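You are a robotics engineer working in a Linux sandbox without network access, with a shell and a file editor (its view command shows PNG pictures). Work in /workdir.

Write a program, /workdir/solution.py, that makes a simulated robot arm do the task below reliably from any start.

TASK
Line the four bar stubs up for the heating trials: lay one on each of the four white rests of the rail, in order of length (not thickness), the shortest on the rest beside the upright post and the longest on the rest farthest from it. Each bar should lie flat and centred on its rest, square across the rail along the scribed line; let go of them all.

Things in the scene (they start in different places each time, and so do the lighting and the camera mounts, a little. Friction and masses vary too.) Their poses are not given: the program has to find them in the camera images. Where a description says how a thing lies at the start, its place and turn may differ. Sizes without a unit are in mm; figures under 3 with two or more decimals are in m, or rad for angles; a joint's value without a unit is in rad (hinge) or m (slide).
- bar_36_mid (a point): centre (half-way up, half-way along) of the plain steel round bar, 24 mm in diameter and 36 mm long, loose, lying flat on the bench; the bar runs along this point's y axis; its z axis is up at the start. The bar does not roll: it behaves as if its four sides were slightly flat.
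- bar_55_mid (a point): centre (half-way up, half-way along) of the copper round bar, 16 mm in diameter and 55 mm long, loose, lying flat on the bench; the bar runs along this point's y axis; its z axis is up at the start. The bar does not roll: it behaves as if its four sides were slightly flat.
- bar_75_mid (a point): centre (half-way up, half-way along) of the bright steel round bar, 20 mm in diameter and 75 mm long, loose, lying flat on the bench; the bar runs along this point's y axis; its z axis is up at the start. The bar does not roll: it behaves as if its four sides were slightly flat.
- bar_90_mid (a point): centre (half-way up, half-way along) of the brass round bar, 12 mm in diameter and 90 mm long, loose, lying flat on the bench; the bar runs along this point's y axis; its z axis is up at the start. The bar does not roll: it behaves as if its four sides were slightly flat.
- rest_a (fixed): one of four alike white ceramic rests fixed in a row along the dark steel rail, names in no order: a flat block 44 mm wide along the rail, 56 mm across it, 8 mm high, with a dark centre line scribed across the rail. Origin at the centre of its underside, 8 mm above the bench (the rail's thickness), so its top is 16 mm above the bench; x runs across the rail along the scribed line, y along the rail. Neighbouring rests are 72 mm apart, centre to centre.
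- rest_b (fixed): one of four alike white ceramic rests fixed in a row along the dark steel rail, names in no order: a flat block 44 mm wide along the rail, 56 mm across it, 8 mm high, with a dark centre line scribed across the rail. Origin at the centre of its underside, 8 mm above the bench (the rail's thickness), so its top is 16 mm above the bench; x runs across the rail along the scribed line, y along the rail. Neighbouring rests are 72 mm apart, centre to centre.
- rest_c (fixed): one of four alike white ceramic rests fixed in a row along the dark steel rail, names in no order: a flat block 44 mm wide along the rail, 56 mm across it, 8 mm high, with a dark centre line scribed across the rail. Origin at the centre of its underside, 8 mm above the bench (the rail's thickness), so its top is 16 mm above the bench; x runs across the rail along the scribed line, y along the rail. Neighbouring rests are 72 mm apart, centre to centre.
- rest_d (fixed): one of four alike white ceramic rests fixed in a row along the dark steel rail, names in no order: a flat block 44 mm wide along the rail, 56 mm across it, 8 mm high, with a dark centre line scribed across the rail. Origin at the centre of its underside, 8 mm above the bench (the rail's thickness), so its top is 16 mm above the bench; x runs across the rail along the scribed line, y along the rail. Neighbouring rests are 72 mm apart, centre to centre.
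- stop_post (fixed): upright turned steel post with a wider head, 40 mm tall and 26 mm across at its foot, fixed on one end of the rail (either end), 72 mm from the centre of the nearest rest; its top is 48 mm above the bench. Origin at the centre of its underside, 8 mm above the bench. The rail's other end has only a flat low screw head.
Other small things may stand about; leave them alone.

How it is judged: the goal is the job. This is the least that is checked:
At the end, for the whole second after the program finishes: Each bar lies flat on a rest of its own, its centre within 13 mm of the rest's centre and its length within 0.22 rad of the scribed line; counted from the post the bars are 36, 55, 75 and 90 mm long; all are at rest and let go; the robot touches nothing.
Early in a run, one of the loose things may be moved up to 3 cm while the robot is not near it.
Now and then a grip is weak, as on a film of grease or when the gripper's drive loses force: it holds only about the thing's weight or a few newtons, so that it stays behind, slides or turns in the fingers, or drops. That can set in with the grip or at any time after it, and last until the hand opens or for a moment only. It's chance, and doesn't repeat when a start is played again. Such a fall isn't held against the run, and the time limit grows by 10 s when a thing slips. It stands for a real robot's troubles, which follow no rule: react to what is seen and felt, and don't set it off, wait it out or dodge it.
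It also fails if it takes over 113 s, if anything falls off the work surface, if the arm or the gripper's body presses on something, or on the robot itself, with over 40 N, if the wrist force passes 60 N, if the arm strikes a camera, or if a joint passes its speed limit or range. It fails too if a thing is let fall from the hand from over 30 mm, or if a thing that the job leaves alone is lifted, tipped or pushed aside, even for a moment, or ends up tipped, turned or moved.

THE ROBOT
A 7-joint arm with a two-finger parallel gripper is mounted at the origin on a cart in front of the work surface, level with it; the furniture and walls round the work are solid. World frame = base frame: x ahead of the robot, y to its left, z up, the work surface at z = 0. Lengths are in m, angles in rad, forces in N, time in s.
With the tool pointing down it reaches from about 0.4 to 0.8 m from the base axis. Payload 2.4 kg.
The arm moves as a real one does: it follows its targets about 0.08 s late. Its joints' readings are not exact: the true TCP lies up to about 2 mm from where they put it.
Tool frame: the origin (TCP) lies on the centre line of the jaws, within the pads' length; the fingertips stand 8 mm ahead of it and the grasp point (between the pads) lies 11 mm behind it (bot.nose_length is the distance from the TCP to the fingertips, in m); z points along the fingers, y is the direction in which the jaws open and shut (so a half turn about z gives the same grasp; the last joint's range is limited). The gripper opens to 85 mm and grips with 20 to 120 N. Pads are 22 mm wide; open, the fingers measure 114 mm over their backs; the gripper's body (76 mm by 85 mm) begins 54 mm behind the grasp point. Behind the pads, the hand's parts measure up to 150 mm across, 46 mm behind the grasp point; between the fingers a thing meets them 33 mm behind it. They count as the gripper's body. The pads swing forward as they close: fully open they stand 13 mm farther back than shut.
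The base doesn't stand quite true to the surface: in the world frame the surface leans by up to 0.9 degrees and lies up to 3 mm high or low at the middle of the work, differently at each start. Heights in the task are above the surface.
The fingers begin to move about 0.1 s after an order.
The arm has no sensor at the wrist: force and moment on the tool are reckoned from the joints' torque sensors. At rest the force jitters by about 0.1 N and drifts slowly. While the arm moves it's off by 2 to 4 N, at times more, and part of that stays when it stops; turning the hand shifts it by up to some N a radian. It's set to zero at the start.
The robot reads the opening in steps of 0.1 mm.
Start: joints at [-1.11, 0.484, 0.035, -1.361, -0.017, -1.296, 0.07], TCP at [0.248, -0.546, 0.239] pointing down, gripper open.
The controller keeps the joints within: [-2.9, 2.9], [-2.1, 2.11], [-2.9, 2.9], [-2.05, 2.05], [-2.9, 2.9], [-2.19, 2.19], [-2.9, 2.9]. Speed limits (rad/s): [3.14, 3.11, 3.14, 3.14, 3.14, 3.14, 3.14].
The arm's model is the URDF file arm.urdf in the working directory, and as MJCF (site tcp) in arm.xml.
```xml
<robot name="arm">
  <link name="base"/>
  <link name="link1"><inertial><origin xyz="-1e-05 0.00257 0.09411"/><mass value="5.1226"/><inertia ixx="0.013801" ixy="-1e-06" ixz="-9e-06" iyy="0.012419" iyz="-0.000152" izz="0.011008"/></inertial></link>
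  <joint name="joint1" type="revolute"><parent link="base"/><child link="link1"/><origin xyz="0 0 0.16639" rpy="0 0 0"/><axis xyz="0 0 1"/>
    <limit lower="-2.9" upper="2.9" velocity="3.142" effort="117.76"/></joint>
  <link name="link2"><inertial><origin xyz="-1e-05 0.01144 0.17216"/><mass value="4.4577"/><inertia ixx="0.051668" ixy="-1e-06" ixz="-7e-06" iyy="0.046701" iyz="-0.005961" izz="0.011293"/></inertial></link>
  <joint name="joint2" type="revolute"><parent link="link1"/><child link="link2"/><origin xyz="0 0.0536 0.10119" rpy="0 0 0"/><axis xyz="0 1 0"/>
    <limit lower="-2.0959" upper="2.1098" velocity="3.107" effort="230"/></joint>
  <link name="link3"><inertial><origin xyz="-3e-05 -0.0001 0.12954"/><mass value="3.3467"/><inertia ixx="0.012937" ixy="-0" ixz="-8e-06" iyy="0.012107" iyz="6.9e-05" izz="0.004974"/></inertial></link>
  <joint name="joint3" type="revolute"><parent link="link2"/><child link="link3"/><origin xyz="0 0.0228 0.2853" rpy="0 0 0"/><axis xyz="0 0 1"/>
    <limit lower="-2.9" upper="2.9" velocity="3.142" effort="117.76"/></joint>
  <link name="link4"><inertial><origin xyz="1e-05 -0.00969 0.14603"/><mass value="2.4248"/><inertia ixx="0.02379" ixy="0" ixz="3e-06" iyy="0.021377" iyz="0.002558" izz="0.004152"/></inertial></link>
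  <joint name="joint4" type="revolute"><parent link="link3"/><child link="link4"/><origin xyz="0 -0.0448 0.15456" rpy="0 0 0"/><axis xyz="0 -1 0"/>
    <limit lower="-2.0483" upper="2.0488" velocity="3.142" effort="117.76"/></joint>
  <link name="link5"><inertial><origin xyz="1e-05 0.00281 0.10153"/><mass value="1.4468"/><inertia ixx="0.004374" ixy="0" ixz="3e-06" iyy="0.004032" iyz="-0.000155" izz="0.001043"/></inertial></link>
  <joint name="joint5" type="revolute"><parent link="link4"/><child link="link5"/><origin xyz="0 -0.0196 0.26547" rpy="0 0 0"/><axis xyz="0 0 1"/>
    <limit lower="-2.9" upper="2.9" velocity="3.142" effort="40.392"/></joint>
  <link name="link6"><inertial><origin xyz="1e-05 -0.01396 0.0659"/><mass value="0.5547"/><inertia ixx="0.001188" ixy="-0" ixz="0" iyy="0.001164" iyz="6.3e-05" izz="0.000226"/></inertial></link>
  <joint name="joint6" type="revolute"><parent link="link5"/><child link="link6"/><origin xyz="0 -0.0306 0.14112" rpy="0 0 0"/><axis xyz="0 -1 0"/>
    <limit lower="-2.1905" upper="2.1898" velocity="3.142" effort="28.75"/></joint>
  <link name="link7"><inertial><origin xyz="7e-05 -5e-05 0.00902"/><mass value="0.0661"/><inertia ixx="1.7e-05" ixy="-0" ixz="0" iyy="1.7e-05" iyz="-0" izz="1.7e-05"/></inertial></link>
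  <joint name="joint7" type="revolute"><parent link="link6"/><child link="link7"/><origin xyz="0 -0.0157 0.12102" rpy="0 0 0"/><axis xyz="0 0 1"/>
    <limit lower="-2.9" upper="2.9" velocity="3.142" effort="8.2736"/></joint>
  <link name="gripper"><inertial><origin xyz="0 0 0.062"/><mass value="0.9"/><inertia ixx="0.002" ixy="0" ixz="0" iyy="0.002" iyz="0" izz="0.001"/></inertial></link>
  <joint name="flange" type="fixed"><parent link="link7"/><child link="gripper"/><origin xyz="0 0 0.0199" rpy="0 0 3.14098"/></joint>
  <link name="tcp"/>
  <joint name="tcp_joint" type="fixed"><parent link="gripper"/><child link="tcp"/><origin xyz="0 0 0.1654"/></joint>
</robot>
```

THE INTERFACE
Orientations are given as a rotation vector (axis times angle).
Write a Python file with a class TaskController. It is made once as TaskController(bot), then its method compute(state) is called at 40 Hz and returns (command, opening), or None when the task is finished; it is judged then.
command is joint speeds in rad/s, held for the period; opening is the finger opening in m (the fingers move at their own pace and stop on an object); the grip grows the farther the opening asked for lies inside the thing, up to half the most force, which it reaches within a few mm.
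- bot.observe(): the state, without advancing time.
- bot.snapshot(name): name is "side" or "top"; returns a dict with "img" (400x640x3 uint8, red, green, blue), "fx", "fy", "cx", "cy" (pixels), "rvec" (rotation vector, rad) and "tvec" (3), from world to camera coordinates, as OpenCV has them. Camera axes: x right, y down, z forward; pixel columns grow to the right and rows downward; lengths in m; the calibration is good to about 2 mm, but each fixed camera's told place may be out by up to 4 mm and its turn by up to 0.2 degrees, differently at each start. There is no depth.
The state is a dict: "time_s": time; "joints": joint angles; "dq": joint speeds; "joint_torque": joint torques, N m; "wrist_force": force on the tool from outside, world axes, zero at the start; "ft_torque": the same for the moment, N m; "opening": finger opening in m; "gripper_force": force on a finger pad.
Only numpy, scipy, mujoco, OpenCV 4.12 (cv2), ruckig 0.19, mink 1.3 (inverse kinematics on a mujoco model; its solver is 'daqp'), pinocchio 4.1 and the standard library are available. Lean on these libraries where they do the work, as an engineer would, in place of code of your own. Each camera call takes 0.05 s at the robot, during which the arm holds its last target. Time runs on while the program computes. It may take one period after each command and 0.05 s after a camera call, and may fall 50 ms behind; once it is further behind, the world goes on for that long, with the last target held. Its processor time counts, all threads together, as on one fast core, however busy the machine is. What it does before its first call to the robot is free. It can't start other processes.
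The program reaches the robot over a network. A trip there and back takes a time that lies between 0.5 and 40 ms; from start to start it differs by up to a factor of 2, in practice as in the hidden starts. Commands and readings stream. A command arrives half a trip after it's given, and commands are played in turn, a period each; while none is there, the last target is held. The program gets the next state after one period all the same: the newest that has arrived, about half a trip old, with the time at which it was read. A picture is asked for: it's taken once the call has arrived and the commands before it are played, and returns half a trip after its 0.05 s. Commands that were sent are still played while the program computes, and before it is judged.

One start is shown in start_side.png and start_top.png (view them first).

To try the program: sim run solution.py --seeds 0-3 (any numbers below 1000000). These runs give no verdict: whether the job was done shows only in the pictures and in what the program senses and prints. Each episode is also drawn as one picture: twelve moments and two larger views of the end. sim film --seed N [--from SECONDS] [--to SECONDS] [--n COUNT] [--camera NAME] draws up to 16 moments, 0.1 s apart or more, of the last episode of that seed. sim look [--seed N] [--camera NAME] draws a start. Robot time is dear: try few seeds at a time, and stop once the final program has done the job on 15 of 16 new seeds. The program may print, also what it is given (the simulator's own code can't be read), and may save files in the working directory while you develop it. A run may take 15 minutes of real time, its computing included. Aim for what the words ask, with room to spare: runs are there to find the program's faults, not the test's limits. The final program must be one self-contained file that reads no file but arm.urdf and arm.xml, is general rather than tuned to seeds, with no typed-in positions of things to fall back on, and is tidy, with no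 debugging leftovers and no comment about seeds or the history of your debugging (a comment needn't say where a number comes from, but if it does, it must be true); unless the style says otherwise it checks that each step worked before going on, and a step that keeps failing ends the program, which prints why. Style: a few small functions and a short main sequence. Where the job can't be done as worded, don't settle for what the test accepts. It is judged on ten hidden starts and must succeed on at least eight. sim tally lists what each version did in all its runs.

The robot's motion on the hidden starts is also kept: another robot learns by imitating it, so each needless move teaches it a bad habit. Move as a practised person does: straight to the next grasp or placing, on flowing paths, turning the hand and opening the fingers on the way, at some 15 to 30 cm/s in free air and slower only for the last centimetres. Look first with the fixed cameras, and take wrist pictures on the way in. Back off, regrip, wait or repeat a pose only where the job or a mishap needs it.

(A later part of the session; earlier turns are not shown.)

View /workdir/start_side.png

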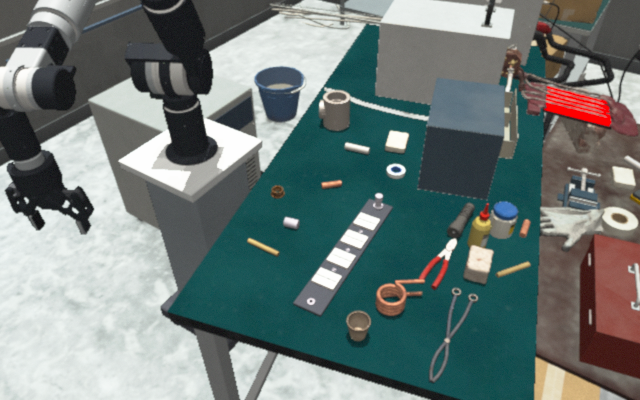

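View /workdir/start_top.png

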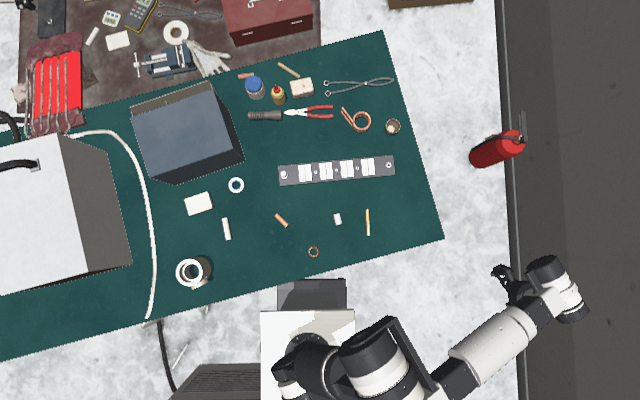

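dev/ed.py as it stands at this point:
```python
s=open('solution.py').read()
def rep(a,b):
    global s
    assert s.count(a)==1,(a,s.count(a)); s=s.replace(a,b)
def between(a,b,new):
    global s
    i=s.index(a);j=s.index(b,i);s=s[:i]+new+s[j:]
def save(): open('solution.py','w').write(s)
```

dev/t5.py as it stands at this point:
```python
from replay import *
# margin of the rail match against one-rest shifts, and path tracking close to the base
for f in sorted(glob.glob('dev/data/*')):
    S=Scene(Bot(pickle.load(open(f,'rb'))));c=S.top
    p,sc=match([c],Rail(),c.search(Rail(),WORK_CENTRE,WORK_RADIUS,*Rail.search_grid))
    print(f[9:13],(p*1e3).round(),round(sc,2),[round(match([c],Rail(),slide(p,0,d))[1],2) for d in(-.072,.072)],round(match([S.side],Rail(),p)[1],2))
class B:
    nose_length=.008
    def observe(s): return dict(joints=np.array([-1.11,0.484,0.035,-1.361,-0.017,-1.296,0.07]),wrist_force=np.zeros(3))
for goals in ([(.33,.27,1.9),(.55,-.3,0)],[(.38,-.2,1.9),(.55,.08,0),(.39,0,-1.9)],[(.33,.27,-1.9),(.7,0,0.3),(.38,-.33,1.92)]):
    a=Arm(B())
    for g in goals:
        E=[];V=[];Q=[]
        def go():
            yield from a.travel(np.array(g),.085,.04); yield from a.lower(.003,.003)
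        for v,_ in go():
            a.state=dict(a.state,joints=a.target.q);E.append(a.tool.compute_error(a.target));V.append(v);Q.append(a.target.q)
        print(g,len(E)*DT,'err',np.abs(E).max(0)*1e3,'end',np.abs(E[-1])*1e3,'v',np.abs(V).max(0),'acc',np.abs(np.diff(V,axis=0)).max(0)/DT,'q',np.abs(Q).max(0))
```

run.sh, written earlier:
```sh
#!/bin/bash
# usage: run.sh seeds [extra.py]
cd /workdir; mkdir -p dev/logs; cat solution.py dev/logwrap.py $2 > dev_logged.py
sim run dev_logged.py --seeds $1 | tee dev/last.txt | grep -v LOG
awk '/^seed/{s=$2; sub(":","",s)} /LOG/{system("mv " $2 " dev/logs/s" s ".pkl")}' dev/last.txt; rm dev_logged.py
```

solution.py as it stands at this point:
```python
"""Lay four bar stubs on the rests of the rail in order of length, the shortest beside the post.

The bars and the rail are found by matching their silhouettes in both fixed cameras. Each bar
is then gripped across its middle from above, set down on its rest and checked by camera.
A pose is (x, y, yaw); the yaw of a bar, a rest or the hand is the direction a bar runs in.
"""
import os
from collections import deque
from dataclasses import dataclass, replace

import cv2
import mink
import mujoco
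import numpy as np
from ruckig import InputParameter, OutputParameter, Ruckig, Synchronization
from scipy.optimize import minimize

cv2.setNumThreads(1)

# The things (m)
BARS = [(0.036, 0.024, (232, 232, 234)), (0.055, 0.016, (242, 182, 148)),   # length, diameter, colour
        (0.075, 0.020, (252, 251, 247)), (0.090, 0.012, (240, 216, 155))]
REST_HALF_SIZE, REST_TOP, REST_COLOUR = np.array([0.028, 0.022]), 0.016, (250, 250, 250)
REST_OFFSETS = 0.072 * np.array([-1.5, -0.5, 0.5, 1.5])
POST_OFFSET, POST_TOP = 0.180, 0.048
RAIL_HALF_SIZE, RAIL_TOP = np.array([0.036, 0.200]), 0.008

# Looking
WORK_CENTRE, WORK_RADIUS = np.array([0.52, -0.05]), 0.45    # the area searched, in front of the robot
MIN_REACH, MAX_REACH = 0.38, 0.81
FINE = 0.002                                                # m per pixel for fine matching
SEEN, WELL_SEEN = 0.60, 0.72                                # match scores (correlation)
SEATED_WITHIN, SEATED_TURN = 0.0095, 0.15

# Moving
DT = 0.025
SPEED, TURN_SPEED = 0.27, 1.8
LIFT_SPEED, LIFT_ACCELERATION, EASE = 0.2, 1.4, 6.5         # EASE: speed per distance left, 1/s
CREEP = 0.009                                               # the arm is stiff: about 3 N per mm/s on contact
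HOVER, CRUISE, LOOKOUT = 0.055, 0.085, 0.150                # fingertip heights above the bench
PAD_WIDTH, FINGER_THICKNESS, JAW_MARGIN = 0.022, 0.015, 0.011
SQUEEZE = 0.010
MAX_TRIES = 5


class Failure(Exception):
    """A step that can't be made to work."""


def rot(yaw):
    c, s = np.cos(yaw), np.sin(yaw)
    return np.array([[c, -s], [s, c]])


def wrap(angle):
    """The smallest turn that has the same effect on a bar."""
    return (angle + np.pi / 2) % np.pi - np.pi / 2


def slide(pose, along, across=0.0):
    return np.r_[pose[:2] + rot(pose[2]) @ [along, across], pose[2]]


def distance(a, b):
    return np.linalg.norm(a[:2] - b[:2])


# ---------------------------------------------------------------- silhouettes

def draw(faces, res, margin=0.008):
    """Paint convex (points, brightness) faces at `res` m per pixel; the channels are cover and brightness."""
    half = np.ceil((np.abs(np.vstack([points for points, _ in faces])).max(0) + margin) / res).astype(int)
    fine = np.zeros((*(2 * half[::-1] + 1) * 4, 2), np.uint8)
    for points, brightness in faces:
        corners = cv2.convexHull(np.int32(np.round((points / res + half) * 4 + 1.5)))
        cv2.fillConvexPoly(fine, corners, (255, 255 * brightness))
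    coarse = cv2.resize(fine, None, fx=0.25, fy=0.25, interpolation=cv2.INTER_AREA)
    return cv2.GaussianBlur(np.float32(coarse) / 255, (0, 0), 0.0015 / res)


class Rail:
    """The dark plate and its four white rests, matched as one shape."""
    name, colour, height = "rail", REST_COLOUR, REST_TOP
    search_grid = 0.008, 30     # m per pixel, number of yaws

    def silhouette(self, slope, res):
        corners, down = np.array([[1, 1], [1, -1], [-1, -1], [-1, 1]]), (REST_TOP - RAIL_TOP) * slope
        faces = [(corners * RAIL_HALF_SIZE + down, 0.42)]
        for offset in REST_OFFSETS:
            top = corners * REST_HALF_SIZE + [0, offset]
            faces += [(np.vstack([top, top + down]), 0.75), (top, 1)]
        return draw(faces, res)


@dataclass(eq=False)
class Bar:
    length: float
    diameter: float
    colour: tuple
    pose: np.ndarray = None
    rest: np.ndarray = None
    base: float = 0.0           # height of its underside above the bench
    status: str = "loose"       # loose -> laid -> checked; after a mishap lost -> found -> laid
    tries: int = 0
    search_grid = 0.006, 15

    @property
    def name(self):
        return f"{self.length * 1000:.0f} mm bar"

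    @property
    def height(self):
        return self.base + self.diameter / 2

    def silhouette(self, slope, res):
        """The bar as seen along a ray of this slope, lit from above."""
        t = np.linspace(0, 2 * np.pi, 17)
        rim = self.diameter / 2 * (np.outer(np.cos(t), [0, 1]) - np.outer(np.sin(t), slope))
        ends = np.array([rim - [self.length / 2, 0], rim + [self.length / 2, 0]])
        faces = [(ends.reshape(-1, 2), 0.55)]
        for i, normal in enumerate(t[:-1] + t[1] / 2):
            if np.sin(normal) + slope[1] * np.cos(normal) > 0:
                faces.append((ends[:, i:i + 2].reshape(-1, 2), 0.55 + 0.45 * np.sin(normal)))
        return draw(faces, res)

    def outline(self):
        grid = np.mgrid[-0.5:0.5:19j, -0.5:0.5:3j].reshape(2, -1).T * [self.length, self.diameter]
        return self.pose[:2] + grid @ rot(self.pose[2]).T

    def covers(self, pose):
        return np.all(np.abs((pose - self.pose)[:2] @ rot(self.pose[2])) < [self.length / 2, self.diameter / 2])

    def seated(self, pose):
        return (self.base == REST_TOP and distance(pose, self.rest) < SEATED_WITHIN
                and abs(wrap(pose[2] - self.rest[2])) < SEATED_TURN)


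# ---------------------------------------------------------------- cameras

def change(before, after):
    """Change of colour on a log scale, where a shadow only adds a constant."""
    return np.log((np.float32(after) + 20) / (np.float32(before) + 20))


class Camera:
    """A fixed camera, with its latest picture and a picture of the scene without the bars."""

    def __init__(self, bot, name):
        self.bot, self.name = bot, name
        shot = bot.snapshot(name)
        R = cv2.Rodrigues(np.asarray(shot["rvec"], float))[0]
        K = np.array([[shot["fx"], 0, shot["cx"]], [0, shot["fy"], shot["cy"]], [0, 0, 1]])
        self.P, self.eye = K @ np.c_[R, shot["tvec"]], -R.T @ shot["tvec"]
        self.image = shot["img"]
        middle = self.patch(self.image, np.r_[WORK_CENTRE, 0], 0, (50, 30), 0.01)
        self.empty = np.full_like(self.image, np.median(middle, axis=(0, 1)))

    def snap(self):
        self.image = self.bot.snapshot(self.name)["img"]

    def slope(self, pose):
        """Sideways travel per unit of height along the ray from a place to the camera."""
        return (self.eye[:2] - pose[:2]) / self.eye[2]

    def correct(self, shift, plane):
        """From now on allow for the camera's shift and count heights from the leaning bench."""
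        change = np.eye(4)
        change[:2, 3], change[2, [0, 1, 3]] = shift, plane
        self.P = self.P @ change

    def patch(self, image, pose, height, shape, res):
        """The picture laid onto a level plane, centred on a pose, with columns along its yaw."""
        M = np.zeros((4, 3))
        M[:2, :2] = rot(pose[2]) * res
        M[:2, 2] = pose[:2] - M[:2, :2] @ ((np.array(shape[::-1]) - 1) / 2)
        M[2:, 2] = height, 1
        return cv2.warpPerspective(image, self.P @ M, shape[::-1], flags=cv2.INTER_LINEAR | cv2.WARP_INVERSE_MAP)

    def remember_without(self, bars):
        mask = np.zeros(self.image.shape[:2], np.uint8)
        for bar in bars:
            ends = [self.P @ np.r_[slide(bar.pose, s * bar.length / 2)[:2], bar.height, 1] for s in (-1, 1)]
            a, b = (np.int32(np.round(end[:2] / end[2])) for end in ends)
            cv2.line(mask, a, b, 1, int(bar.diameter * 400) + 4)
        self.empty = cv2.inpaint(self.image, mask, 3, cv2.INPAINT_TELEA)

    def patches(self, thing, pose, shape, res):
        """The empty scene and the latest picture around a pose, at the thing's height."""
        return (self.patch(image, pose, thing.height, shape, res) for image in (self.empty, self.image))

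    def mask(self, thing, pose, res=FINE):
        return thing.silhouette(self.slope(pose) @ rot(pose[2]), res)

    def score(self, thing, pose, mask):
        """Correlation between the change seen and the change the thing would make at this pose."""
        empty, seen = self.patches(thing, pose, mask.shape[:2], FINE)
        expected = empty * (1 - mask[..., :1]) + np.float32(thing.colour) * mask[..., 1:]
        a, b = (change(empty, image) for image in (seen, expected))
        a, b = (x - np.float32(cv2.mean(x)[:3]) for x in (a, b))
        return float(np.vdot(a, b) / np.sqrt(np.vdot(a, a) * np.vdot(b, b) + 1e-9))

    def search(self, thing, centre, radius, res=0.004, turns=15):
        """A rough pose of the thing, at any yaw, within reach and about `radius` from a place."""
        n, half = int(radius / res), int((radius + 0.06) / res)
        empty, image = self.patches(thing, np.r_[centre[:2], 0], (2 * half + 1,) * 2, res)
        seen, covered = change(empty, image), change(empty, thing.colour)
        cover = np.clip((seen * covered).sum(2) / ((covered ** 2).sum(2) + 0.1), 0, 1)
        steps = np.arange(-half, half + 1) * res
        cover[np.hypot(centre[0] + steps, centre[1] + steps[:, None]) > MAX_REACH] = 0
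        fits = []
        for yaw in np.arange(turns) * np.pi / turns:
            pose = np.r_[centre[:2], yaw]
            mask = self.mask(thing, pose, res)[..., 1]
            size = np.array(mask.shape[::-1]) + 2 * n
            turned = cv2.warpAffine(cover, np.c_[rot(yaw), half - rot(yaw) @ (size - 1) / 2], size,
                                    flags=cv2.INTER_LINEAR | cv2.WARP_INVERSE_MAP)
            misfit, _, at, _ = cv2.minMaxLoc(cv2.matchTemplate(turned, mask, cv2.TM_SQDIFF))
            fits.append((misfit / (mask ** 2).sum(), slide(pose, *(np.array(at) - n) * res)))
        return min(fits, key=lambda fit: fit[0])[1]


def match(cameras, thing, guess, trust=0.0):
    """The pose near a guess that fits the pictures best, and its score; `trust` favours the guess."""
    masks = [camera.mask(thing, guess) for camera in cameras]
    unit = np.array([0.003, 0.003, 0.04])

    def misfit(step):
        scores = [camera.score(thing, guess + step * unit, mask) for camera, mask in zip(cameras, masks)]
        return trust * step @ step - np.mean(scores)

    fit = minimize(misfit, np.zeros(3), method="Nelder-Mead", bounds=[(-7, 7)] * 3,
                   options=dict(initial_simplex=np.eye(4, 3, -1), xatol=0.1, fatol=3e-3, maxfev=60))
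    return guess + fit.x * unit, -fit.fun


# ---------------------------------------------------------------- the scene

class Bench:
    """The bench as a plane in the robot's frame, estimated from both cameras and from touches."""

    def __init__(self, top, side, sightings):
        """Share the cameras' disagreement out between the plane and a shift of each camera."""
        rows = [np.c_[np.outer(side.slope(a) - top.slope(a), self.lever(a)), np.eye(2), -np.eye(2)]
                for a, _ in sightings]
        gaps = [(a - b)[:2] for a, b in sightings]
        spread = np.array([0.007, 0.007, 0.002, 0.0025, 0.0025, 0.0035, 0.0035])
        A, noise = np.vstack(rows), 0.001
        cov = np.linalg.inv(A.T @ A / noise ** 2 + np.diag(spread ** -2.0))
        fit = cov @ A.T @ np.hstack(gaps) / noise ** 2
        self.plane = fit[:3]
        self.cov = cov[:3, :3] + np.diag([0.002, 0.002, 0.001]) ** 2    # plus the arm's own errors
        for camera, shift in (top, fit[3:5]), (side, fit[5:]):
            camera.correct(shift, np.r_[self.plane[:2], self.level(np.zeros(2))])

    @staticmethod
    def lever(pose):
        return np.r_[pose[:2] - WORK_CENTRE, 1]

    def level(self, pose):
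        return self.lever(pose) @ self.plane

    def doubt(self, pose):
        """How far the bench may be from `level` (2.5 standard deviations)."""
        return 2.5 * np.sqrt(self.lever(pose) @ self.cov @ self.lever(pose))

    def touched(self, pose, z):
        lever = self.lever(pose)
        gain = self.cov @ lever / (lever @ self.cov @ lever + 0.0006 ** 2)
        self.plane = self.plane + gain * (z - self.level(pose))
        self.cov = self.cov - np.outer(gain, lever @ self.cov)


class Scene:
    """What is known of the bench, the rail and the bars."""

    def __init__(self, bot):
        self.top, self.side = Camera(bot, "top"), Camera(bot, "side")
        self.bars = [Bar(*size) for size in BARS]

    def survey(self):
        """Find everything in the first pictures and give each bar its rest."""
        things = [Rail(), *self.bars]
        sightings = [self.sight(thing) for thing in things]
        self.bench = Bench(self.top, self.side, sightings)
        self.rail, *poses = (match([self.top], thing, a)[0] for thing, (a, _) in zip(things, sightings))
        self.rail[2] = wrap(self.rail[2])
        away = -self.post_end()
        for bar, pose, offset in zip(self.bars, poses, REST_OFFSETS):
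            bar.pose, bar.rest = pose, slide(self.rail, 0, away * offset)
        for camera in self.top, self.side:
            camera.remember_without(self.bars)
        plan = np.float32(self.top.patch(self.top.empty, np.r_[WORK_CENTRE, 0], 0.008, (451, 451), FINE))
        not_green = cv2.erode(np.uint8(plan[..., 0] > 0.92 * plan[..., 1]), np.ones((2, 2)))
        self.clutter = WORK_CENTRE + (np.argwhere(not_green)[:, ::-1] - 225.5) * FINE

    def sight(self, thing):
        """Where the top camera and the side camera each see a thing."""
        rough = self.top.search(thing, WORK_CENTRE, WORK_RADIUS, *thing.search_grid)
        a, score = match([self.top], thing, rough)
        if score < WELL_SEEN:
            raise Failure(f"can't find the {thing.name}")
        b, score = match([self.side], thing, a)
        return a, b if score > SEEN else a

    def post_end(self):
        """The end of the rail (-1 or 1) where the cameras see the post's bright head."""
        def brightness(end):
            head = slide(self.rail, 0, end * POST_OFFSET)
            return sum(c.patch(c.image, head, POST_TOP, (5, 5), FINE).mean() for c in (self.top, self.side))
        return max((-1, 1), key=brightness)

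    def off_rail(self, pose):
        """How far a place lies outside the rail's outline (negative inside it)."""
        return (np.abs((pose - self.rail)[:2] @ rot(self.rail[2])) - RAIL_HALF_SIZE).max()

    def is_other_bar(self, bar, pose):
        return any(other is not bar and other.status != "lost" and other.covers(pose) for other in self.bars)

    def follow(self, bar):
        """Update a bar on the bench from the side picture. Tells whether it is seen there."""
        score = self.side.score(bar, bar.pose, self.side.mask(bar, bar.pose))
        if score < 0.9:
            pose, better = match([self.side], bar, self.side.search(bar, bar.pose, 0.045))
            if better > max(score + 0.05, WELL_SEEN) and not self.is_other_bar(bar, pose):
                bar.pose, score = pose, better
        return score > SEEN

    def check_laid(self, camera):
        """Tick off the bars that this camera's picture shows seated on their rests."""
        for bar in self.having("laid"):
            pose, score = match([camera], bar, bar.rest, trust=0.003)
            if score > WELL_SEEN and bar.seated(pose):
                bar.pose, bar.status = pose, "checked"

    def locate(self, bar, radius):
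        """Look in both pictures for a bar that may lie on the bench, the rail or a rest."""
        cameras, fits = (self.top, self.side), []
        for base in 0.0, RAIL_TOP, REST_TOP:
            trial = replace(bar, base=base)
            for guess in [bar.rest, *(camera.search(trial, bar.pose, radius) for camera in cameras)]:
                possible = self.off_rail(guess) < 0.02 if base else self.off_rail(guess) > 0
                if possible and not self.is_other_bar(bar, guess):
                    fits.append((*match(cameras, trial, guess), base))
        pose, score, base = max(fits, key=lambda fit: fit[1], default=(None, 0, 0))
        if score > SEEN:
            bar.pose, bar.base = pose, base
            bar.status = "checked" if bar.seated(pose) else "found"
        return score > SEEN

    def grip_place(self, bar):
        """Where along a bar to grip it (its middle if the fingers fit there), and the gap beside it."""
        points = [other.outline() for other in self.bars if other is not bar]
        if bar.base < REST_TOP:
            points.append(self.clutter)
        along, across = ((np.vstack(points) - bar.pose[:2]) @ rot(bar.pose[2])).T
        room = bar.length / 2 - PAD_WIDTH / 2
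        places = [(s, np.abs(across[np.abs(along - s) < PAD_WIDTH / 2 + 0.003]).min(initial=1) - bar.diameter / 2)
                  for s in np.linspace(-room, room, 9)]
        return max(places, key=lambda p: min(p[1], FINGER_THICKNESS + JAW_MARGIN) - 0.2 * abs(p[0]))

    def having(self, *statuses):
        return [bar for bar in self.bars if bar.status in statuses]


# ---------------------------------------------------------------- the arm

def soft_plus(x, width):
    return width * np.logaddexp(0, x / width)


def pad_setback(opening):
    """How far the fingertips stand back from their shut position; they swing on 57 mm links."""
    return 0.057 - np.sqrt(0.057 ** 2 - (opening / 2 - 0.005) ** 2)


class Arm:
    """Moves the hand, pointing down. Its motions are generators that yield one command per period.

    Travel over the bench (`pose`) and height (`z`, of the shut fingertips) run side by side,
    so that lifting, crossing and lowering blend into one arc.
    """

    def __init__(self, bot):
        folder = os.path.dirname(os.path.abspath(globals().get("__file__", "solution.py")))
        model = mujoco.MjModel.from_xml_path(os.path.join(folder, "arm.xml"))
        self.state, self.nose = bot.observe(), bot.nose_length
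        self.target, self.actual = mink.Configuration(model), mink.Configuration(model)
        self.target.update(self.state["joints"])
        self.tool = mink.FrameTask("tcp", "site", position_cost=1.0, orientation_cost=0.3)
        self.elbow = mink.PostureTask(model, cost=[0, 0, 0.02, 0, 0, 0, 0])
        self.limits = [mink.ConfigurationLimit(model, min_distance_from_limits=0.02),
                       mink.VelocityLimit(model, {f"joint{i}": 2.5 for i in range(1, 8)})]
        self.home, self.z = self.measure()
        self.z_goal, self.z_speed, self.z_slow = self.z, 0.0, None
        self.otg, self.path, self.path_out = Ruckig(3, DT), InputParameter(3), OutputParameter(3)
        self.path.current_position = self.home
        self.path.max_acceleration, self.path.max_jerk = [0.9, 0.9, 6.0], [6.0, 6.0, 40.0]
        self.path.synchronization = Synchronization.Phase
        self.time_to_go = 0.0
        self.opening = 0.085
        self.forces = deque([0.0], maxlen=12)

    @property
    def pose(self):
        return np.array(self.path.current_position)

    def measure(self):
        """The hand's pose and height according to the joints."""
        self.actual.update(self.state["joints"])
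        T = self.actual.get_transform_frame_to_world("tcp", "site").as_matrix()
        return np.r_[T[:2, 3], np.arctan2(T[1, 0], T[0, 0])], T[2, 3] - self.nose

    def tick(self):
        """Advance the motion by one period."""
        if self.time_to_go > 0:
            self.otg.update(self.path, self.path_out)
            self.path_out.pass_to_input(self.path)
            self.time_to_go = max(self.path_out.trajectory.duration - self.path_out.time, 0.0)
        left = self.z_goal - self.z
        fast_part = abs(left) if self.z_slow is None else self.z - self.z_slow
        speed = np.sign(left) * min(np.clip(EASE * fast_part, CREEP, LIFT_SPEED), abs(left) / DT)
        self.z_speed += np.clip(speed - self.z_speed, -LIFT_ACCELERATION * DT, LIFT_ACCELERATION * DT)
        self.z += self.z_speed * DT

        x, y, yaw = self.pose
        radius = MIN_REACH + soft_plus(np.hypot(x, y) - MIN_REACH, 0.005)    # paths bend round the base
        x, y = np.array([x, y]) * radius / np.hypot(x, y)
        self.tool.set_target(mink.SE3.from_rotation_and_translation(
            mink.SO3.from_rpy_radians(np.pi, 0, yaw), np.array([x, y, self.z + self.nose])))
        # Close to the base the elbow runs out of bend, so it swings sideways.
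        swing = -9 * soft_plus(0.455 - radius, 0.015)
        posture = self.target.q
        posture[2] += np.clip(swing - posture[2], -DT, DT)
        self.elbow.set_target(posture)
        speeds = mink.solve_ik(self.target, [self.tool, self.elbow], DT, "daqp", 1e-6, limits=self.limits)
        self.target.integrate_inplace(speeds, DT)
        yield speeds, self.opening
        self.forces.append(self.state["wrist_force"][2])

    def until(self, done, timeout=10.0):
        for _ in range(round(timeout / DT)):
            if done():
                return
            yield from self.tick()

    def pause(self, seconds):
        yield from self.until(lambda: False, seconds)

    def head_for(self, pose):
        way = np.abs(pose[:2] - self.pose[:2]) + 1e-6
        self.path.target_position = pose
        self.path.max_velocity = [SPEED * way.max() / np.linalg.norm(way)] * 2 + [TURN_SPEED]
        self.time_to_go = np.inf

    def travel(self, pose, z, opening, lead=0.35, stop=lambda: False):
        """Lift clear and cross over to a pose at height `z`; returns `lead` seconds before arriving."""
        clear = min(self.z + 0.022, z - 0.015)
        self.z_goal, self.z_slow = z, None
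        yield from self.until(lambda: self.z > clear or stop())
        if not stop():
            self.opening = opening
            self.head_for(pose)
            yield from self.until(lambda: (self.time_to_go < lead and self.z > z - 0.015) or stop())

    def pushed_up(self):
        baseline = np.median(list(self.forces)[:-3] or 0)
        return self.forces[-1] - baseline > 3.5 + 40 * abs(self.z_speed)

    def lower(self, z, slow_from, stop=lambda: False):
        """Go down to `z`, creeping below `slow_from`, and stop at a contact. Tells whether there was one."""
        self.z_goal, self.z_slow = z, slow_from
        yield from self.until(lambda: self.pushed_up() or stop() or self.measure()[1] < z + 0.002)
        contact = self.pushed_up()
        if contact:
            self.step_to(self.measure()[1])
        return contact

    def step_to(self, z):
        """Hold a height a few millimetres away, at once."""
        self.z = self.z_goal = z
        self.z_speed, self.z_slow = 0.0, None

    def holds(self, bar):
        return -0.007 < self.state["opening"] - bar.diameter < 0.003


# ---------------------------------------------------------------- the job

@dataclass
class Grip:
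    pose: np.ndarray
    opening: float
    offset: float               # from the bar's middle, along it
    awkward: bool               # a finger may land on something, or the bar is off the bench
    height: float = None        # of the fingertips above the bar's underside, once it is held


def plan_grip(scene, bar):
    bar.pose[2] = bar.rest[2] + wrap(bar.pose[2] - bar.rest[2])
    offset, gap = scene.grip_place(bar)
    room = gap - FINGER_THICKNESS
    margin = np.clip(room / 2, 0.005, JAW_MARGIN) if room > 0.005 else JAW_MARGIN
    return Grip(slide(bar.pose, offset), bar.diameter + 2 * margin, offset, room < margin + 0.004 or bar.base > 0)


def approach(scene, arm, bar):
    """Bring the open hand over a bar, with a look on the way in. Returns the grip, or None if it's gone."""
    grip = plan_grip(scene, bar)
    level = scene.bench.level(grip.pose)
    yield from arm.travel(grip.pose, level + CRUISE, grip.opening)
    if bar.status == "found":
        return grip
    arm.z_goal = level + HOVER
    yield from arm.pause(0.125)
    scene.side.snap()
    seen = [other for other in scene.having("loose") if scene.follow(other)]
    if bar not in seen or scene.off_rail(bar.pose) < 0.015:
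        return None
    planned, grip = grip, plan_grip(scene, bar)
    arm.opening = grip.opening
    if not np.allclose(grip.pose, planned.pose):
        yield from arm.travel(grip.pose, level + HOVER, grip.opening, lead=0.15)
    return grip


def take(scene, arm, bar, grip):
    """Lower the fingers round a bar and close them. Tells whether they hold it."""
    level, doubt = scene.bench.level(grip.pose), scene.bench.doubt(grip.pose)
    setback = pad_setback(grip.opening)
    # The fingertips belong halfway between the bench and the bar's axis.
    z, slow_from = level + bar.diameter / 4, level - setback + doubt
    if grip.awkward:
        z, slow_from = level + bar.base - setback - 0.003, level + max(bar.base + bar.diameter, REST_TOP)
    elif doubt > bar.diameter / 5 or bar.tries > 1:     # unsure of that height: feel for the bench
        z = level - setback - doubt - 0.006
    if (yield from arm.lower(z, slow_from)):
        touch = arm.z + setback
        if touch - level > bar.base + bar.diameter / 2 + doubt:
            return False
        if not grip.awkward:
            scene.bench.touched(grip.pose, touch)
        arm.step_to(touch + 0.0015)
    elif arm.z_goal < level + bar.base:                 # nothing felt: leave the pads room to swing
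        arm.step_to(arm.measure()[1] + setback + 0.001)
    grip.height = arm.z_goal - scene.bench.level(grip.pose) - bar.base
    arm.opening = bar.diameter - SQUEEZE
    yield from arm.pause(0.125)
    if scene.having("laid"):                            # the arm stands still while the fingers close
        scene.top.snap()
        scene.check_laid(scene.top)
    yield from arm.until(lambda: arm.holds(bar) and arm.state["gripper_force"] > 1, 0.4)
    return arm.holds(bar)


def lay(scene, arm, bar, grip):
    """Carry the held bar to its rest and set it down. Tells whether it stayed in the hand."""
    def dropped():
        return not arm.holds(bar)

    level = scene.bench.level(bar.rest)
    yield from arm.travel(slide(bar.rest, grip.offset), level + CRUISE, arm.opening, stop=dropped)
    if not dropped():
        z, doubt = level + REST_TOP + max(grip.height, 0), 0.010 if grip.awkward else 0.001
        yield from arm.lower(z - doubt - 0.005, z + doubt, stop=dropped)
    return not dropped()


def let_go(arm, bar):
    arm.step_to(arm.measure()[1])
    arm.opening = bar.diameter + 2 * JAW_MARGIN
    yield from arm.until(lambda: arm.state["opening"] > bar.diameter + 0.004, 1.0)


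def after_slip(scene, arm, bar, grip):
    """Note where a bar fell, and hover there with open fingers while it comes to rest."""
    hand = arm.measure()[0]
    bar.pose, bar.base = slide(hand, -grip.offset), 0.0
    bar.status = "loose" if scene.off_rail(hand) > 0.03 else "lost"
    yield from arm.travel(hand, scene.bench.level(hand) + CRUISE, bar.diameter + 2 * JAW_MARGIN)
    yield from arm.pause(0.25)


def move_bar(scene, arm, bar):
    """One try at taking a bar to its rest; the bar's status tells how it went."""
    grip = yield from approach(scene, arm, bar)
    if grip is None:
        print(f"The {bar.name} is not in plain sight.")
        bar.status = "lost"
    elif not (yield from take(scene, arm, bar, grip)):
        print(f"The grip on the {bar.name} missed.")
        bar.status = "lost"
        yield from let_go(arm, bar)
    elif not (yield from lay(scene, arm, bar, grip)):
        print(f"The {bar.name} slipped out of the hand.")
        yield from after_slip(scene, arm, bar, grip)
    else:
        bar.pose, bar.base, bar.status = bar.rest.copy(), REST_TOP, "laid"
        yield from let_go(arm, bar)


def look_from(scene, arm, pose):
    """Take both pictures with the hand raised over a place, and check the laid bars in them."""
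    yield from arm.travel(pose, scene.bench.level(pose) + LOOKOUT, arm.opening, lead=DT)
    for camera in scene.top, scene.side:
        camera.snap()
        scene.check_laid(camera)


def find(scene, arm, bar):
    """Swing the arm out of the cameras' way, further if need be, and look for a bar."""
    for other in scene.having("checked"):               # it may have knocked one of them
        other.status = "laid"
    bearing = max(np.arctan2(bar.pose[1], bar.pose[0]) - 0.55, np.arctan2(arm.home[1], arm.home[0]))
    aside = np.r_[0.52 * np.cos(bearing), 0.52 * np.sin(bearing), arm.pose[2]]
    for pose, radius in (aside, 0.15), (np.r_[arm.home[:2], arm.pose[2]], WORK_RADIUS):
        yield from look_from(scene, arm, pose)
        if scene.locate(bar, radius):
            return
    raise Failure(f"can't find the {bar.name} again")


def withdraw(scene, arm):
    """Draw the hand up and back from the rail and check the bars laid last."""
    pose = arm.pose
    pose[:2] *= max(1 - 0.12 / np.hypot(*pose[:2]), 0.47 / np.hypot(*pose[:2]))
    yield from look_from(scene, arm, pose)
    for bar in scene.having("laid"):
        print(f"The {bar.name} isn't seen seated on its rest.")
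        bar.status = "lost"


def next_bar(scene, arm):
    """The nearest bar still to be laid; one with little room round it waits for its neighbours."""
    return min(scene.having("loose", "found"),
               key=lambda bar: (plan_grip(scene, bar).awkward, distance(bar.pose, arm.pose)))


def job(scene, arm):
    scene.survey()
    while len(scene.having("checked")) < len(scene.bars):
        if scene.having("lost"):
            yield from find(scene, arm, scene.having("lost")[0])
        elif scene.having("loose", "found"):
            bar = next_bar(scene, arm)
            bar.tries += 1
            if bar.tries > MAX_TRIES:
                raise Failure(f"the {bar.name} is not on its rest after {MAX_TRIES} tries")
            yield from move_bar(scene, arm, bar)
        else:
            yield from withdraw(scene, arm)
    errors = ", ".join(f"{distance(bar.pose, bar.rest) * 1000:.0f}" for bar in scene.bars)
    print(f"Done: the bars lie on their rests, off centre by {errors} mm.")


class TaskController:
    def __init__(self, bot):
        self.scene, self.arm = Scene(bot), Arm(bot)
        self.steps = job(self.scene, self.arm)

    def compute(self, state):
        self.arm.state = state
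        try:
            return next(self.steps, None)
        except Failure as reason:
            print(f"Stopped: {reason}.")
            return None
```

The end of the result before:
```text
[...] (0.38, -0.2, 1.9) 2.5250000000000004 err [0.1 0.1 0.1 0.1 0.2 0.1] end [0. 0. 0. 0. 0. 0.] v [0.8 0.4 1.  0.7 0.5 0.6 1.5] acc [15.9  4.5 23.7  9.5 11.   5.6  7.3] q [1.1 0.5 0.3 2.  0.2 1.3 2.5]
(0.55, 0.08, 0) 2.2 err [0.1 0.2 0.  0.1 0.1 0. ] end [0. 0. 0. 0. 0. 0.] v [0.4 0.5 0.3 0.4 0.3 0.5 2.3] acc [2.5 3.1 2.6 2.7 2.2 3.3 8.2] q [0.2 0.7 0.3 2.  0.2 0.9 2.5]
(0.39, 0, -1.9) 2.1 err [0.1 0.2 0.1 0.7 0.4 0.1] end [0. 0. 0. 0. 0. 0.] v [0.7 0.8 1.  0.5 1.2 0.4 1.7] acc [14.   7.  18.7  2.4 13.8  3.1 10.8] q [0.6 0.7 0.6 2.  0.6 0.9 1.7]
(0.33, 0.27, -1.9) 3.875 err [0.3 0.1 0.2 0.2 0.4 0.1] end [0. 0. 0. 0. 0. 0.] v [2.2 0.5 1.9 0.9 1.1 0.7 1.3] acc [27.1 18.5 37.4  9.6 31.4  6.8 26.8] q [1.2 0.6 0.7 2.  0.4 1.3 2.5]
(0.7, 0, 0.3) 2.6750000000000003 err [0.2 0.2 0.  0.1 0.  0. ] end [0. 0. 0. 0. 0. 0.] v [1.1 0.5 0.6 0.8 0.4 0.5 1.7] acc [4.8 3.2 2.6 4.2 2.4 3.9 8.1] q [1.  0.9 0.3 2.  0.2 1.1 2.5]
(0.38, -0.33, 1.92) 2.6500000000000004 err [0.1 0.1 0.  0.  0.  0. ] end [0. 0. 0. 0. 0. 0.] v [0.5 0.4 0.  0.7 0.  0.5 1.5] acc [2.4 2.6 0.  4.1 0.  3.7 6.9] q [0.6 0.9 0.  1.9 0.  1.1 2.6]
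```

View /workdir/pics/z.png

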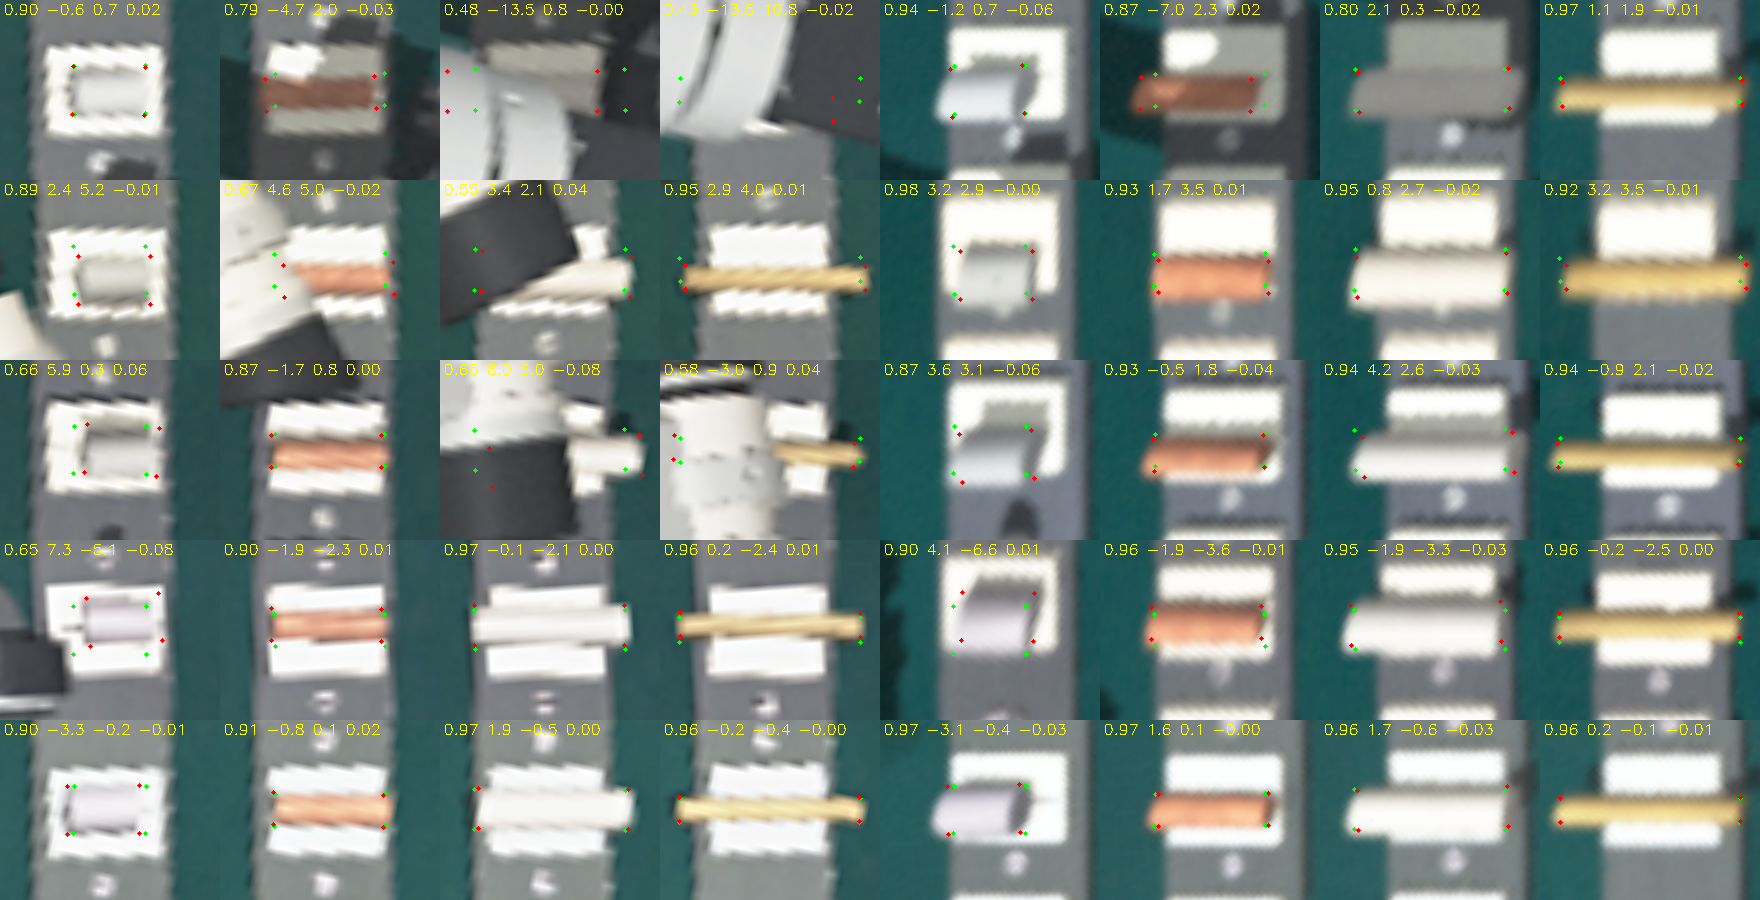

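```bash
cd /workdir; python - <<'E'
import sys;sys.path.insert(0,'dev')
from ed import *
between("        swing = -9 *","        speeds = mink","""        self.elbow.set_target(self.start - 9 * soft_plus(0.455 - radius, 0.015) * np.eye(7)[2])
""")
rep("""        self.target.update(self.state["joints"])
""","""        self.start = np.array(self.state["joints"])
        self.target.update(self.start)
""")
between("    yield from arm.pause(0.125)\n    if scene.having(\"laid\")","    return arm.holds(bar)",'''    yield from arm.until(lambda: arm.holds(bar) and arm.state["gripper_force"] > 1, 0.6)
''')
rep("    scene.side.snap()\n    seen","    scene.side.snap()\n    scene.check_laid(scene.side)\n    seen")
rep("    for camera in scene.top, scene.side:\n        camera.snap()","    for camera in scene.side, scene.top:\n        camera.snap()")
rep("""        a, score = match([self.top], thing, rough)
""","""        a, score = max((match([self.top], thing, slide(rough, 0, shift)) for shift in thing.lookalikes),
                       key=lambda fit: fit[1])
""")
rep("""number of yaws
""","""number of yaws
    lookalikes = -REST_PITCH, 0, REST_PITCH     # sideways shifts that a rough search may mistake
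""")
rep("    search_grid = 0.006, 15\n","    search_grid, lookalikes = (0.006, 15), (0,)\n")
rep("REST_OFFSETS = 0.072 * np","REST_PITCH = 0.072\nREST_OFFSETS = REST_PITCH * np")
save()
E
python dev/t5.py | tail -8; dev/run.sh 5-8
```

```text
(0.33, 0.27, 1.9) 3.875 err [0.1 0.1 0.1 0.4 0.3 0.1] end [0. 0. 0. 0. 0. 0.] v [1.9 0.4 1.6 0.9 0.9 0.7 1.2] acc [11.   4.2 12.1  4.2  7.9  5.2  6.7] q [1.2 0.5 0.6 2.  0.4 1.3 1.3]
(0.55, -0.3, 0) 3.2750000000000004 err [0.  0.  0.  0.1 0.1 0. ] end [0. 0. 0. 0. 0. 0.] v [1.2 0.4 0.7 0.6 0.4 0.5 0.6] acc [2.  3.2 2.2 3.2 2.7 3.6 1.9] q [1.  0.8 0.4 2.  0.2 1.  1.3]
(0.38, -0.2, 1.9) 2.5250000000000004 err [0.1 0.1 0.  0.  0.1 0. ] end [0. 0. 0. 0. 0. 0.] v [0.8 0.4 0.4 0.7 0.2 0.6 1.5] acc [2.8 2.8 1.2 4.  1.2 5.2 5.1] q [1.1 0.5 0.2 2.  0.2 1.3 2.5]
(0.55, 0.08, 0) 2.2 err [0.1 0.2 0.  0.1 0.1 0. ] end [0. 0. 0. 0. 0. 0.] v [0.4 0.5 0.3 0.4 0.3 0.5 2.3] acc [2.5 3.1 2.6 2.7 1.9 3.4 8.4] q [0.2 0.7 0.2 2.  0.2 0.9 2.5]
(0.39, 0, -1.9) 2.1 err [0.1 0.1 0.1 0.5 0.2 0.1] end [0.  0.1 0.  0.5 0.1 0. ] v [0.9 0.7 1.3 0.5 0.9 0.4 1.7] acc [4.1 3.9 4.6 2.4 5.7 3.1 8.6] q [0.6 0.7 0.6 2.  0.6 0.9 1.7]
(0.33, 0.27, -1.9) 3.875 err [0.1 0.1 0.1 0.3 0.5 0.1] end [0. 0. 0. 0. 0. 0.] v [1.9 0.4 1.6 0.9 0.9 0.7 1.5] acc [11.   4.2 12.1  4.2  7.9  5.2  6.7] q [1.2 0.5 0.6 2.  0.4 1.3 2.5]
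(0.7, 0, 0.3) 2.6750000000000003 err [0.2 0.2 0.  0.1 0.  0. ] end [0. 0. 0. 0. 0. 0.] v [1.1 0.5 0.6 0.8 0.3 0.5 1.7] acc [4.8 3.2 2.6 4.2 2.1 3.9 8. ] q [1.  0.9 0.2 2.  0.2 1.1 2.5]
(0.38, -0.33, 1.92) 2.6500000000000004 err [0.1 0.1 0.  0.  0.  0. ] end [0. 0. 0. 0. 0. 0.] v [0.5 0.4 0.  0.7 0.  0.5 1.5] acc [2.4 2.6 0.  4.1 0.2 3.7 6.9] q [0.7 0.9 0.  1.9 0.  1.1 2.5]
seed 5: stopped at 4.83 s: the program stopped with an error, or used up its computing time (4.83 s, 0.23 s of it while the program computed)
  peaks (forces smoothed over 0.04 s; joint_speed as a share of its limit): {'wrist_N': 8.76, 'joint_speed': 0.27}
  printed:
    Traceback (most recent call last):
      File "/workdir/dev_logged.py", line 687, in compute
        r = s.c.compute(st)
      File "/workdir/dev_logged.py", line 661, in compute
        return next(self.steps, None)
      File "/workdir/dev_logged.py", line 646, in job
        yield from move_bar(scene, arm, bar)
      File "/workdir/dev_logged.py", line 591, in move_bar
        elif not (yield from lay(scene, arm, bar, grip)):
                  ^^^^^^^^^^^^^^^^^^^^^^^^^^^^^^^^^^^^^
      File "/workdir/dev_logged.py", line 562, in lay
        yield from arm.lower(z - doubt - 0.005, z + doubt, stop=dropped)
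                   ~~~~~~~~~^^^^^^^^^^^^^^^^^^^^^^^^^^^^^^^^^^^^^^^^^^^^
    TypeError: _lw() got an unexpected keyword argument 'stop'
      lower 1.64-3.36 goal -13.9 slow 3.3 contact True at -3.7 (+setback 2.3) doubt 5.6 op 42.0 gf 3
seed 6: stopped at 4.48 s: the program stopped with an error, or used up its computing time (4.48 s, 0.23 s of it while the program computed)
  peaks (forces smoothed over 0.04 s; joint_speed as a share of its limit): {'wrist_N': 10.74, 'joint_speed': 0.38}
  printed:
    Traceback (most recent call last):
      File "/workdir/dev_logged.py", line 687, in compute
        r = s.c.compute(st)
      File "/workdir/dev_logged.py", line 661, in compute
        return next(self.steps, None)
      File "/workdir/dev_logged.py", line 646, in job
        yield from move_bar(scene, arm, bar)
      File "/workdir/dev_logged.py", line 591, in move_bar
        elif not (yield from lay(scene, arm, bar, grip)):
                  ^^^^^^^^^^^^^^^^^^^^^^^^^^^^^^^^^^^^^
      File "/workdir/dev_logged.py", line 562, in lay
        yield from arm.lower(z - doubt - 0.005, z + doubt, stop=dropped)
                   ~~~~~~~~~^^^^^^^^^^^^^^^^^^^^^^^^^^^^^^^^^^^^^^^^^^^^
    TypeError: _lw() got an unexpected keyword argument 'stop'
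      lower 1.54-3.11 goal -12.5 slow 5.0 contact True at -0.2 (+setback 0.8) doubt 5.8 op 28.6 gf 5
seed 7: stopped at 8.65 s: the program stopped with an error, or used up its computing time (8.65 s, 0.24 s of it while the program computed)
  peaks (forces smoothed over 0.04 s; joint_speed as a share of its limit): {'wrist_N': 12.51, 'joint_speed': 0.24}
  printed:
    Traceback (most recent call last):
      File "/workdir/dev_logged.py", line 687, in compute
        r = s.c.compute(st)
      File "/workdir/dev_logged.py", line 661, in compute
        return next(self.steps, None)
      File "/workdir/dev_logged.py", line 646, in job
        yield from move_bar(scene, arm, bar)
      File "/workdir/dev_logged.py", line 591, in move_bar
        elif not (yield from lay(scene, arm, bar, grip)):
                  ^^^^^^^^^^^^^^^^^^^^^^^^^^^^^^^^^^^^^
      File "/workdir/dev_logged.py", line 562, in lay
        yield from arm.lower(z - doubt - 0.005, z + doubt, stop=dropped)
                   ~~~~~~~~~^^^^^^^^^^^^^^^^^^^^^^^^^^^^^^^^^^^^^^^^^^^^
    TypeError: _lw() got an unexpected keyword argument 'stop'
      lower 1.93-3.58 goal -13.7 slow 3.1 contact True at -3.1 (+setback 2.3) doubt 5.4 op 42.0 gf 6
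    The 75 mm bar slipped out of the hand.
      lower 5.95-7.00 goal -9.7 slow -0.8 contact True at -2.2 (+setback 2.3) doubt 1.5 op 42.0 gf 3
seed 8: stopped at 4.58 s: the program stopped with an error, or used up its computing time (4.58 s, 0.23 s of it while the program computed)
  peaks (forces smoothed over 0.04 s; joint_speed as a share of its limit): {'wrist_N': 7.83, 'joint_speed': 0.36}
  printed:
    Traceback (most recent call last):
      File "/workdir/dev_logged.py", line 687, in compute
        r = s.c.compute(st)
      File "/workdir/dev_logged.py", line 661, in compute
        return next(self.steps, None)
      File "/workdir/dev_logged.py", line 646, in job
        yield from move_bar(scene, arm, bar)
      File "/workdir/dev_logged.py", line 591, in move_bar
        elif not (yield from lay(scene, arm, bar, grip)):
                  ^^^^^^^^^^^^^^^^^^^^^^^^^^^^^^^^^^^^^
      File "/workdir/dev_logged.py", line 562, in lay
        yield from arm.lower(z - doubt - 0.005, z + doubt, stop=dropped)
                   ~~~~~~~~~^^^^^^^^^^^^^^^^^^^^^^^^^^^^^^^^^^^^^^^^^^^^
    TypeError: _lw() got an unexpected keyword argument 'stop'
      lower 1.68-3.21 goal -13.1 slow 4.5 contact True at -0.9 (+setback 1.3) doubt 5.8 op 34.0 gf 3
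seed 5 drawn, picture: /workdir/pics/film_30_5.png
seed 6 drawn, picture: /workdir/pics/film_30_6.png
seed 7 drawn, picture: /workdir/pics/film_30_7.png
seed 8 drawn, picture: /workdir/pics/film_30_8.png
4 run
```

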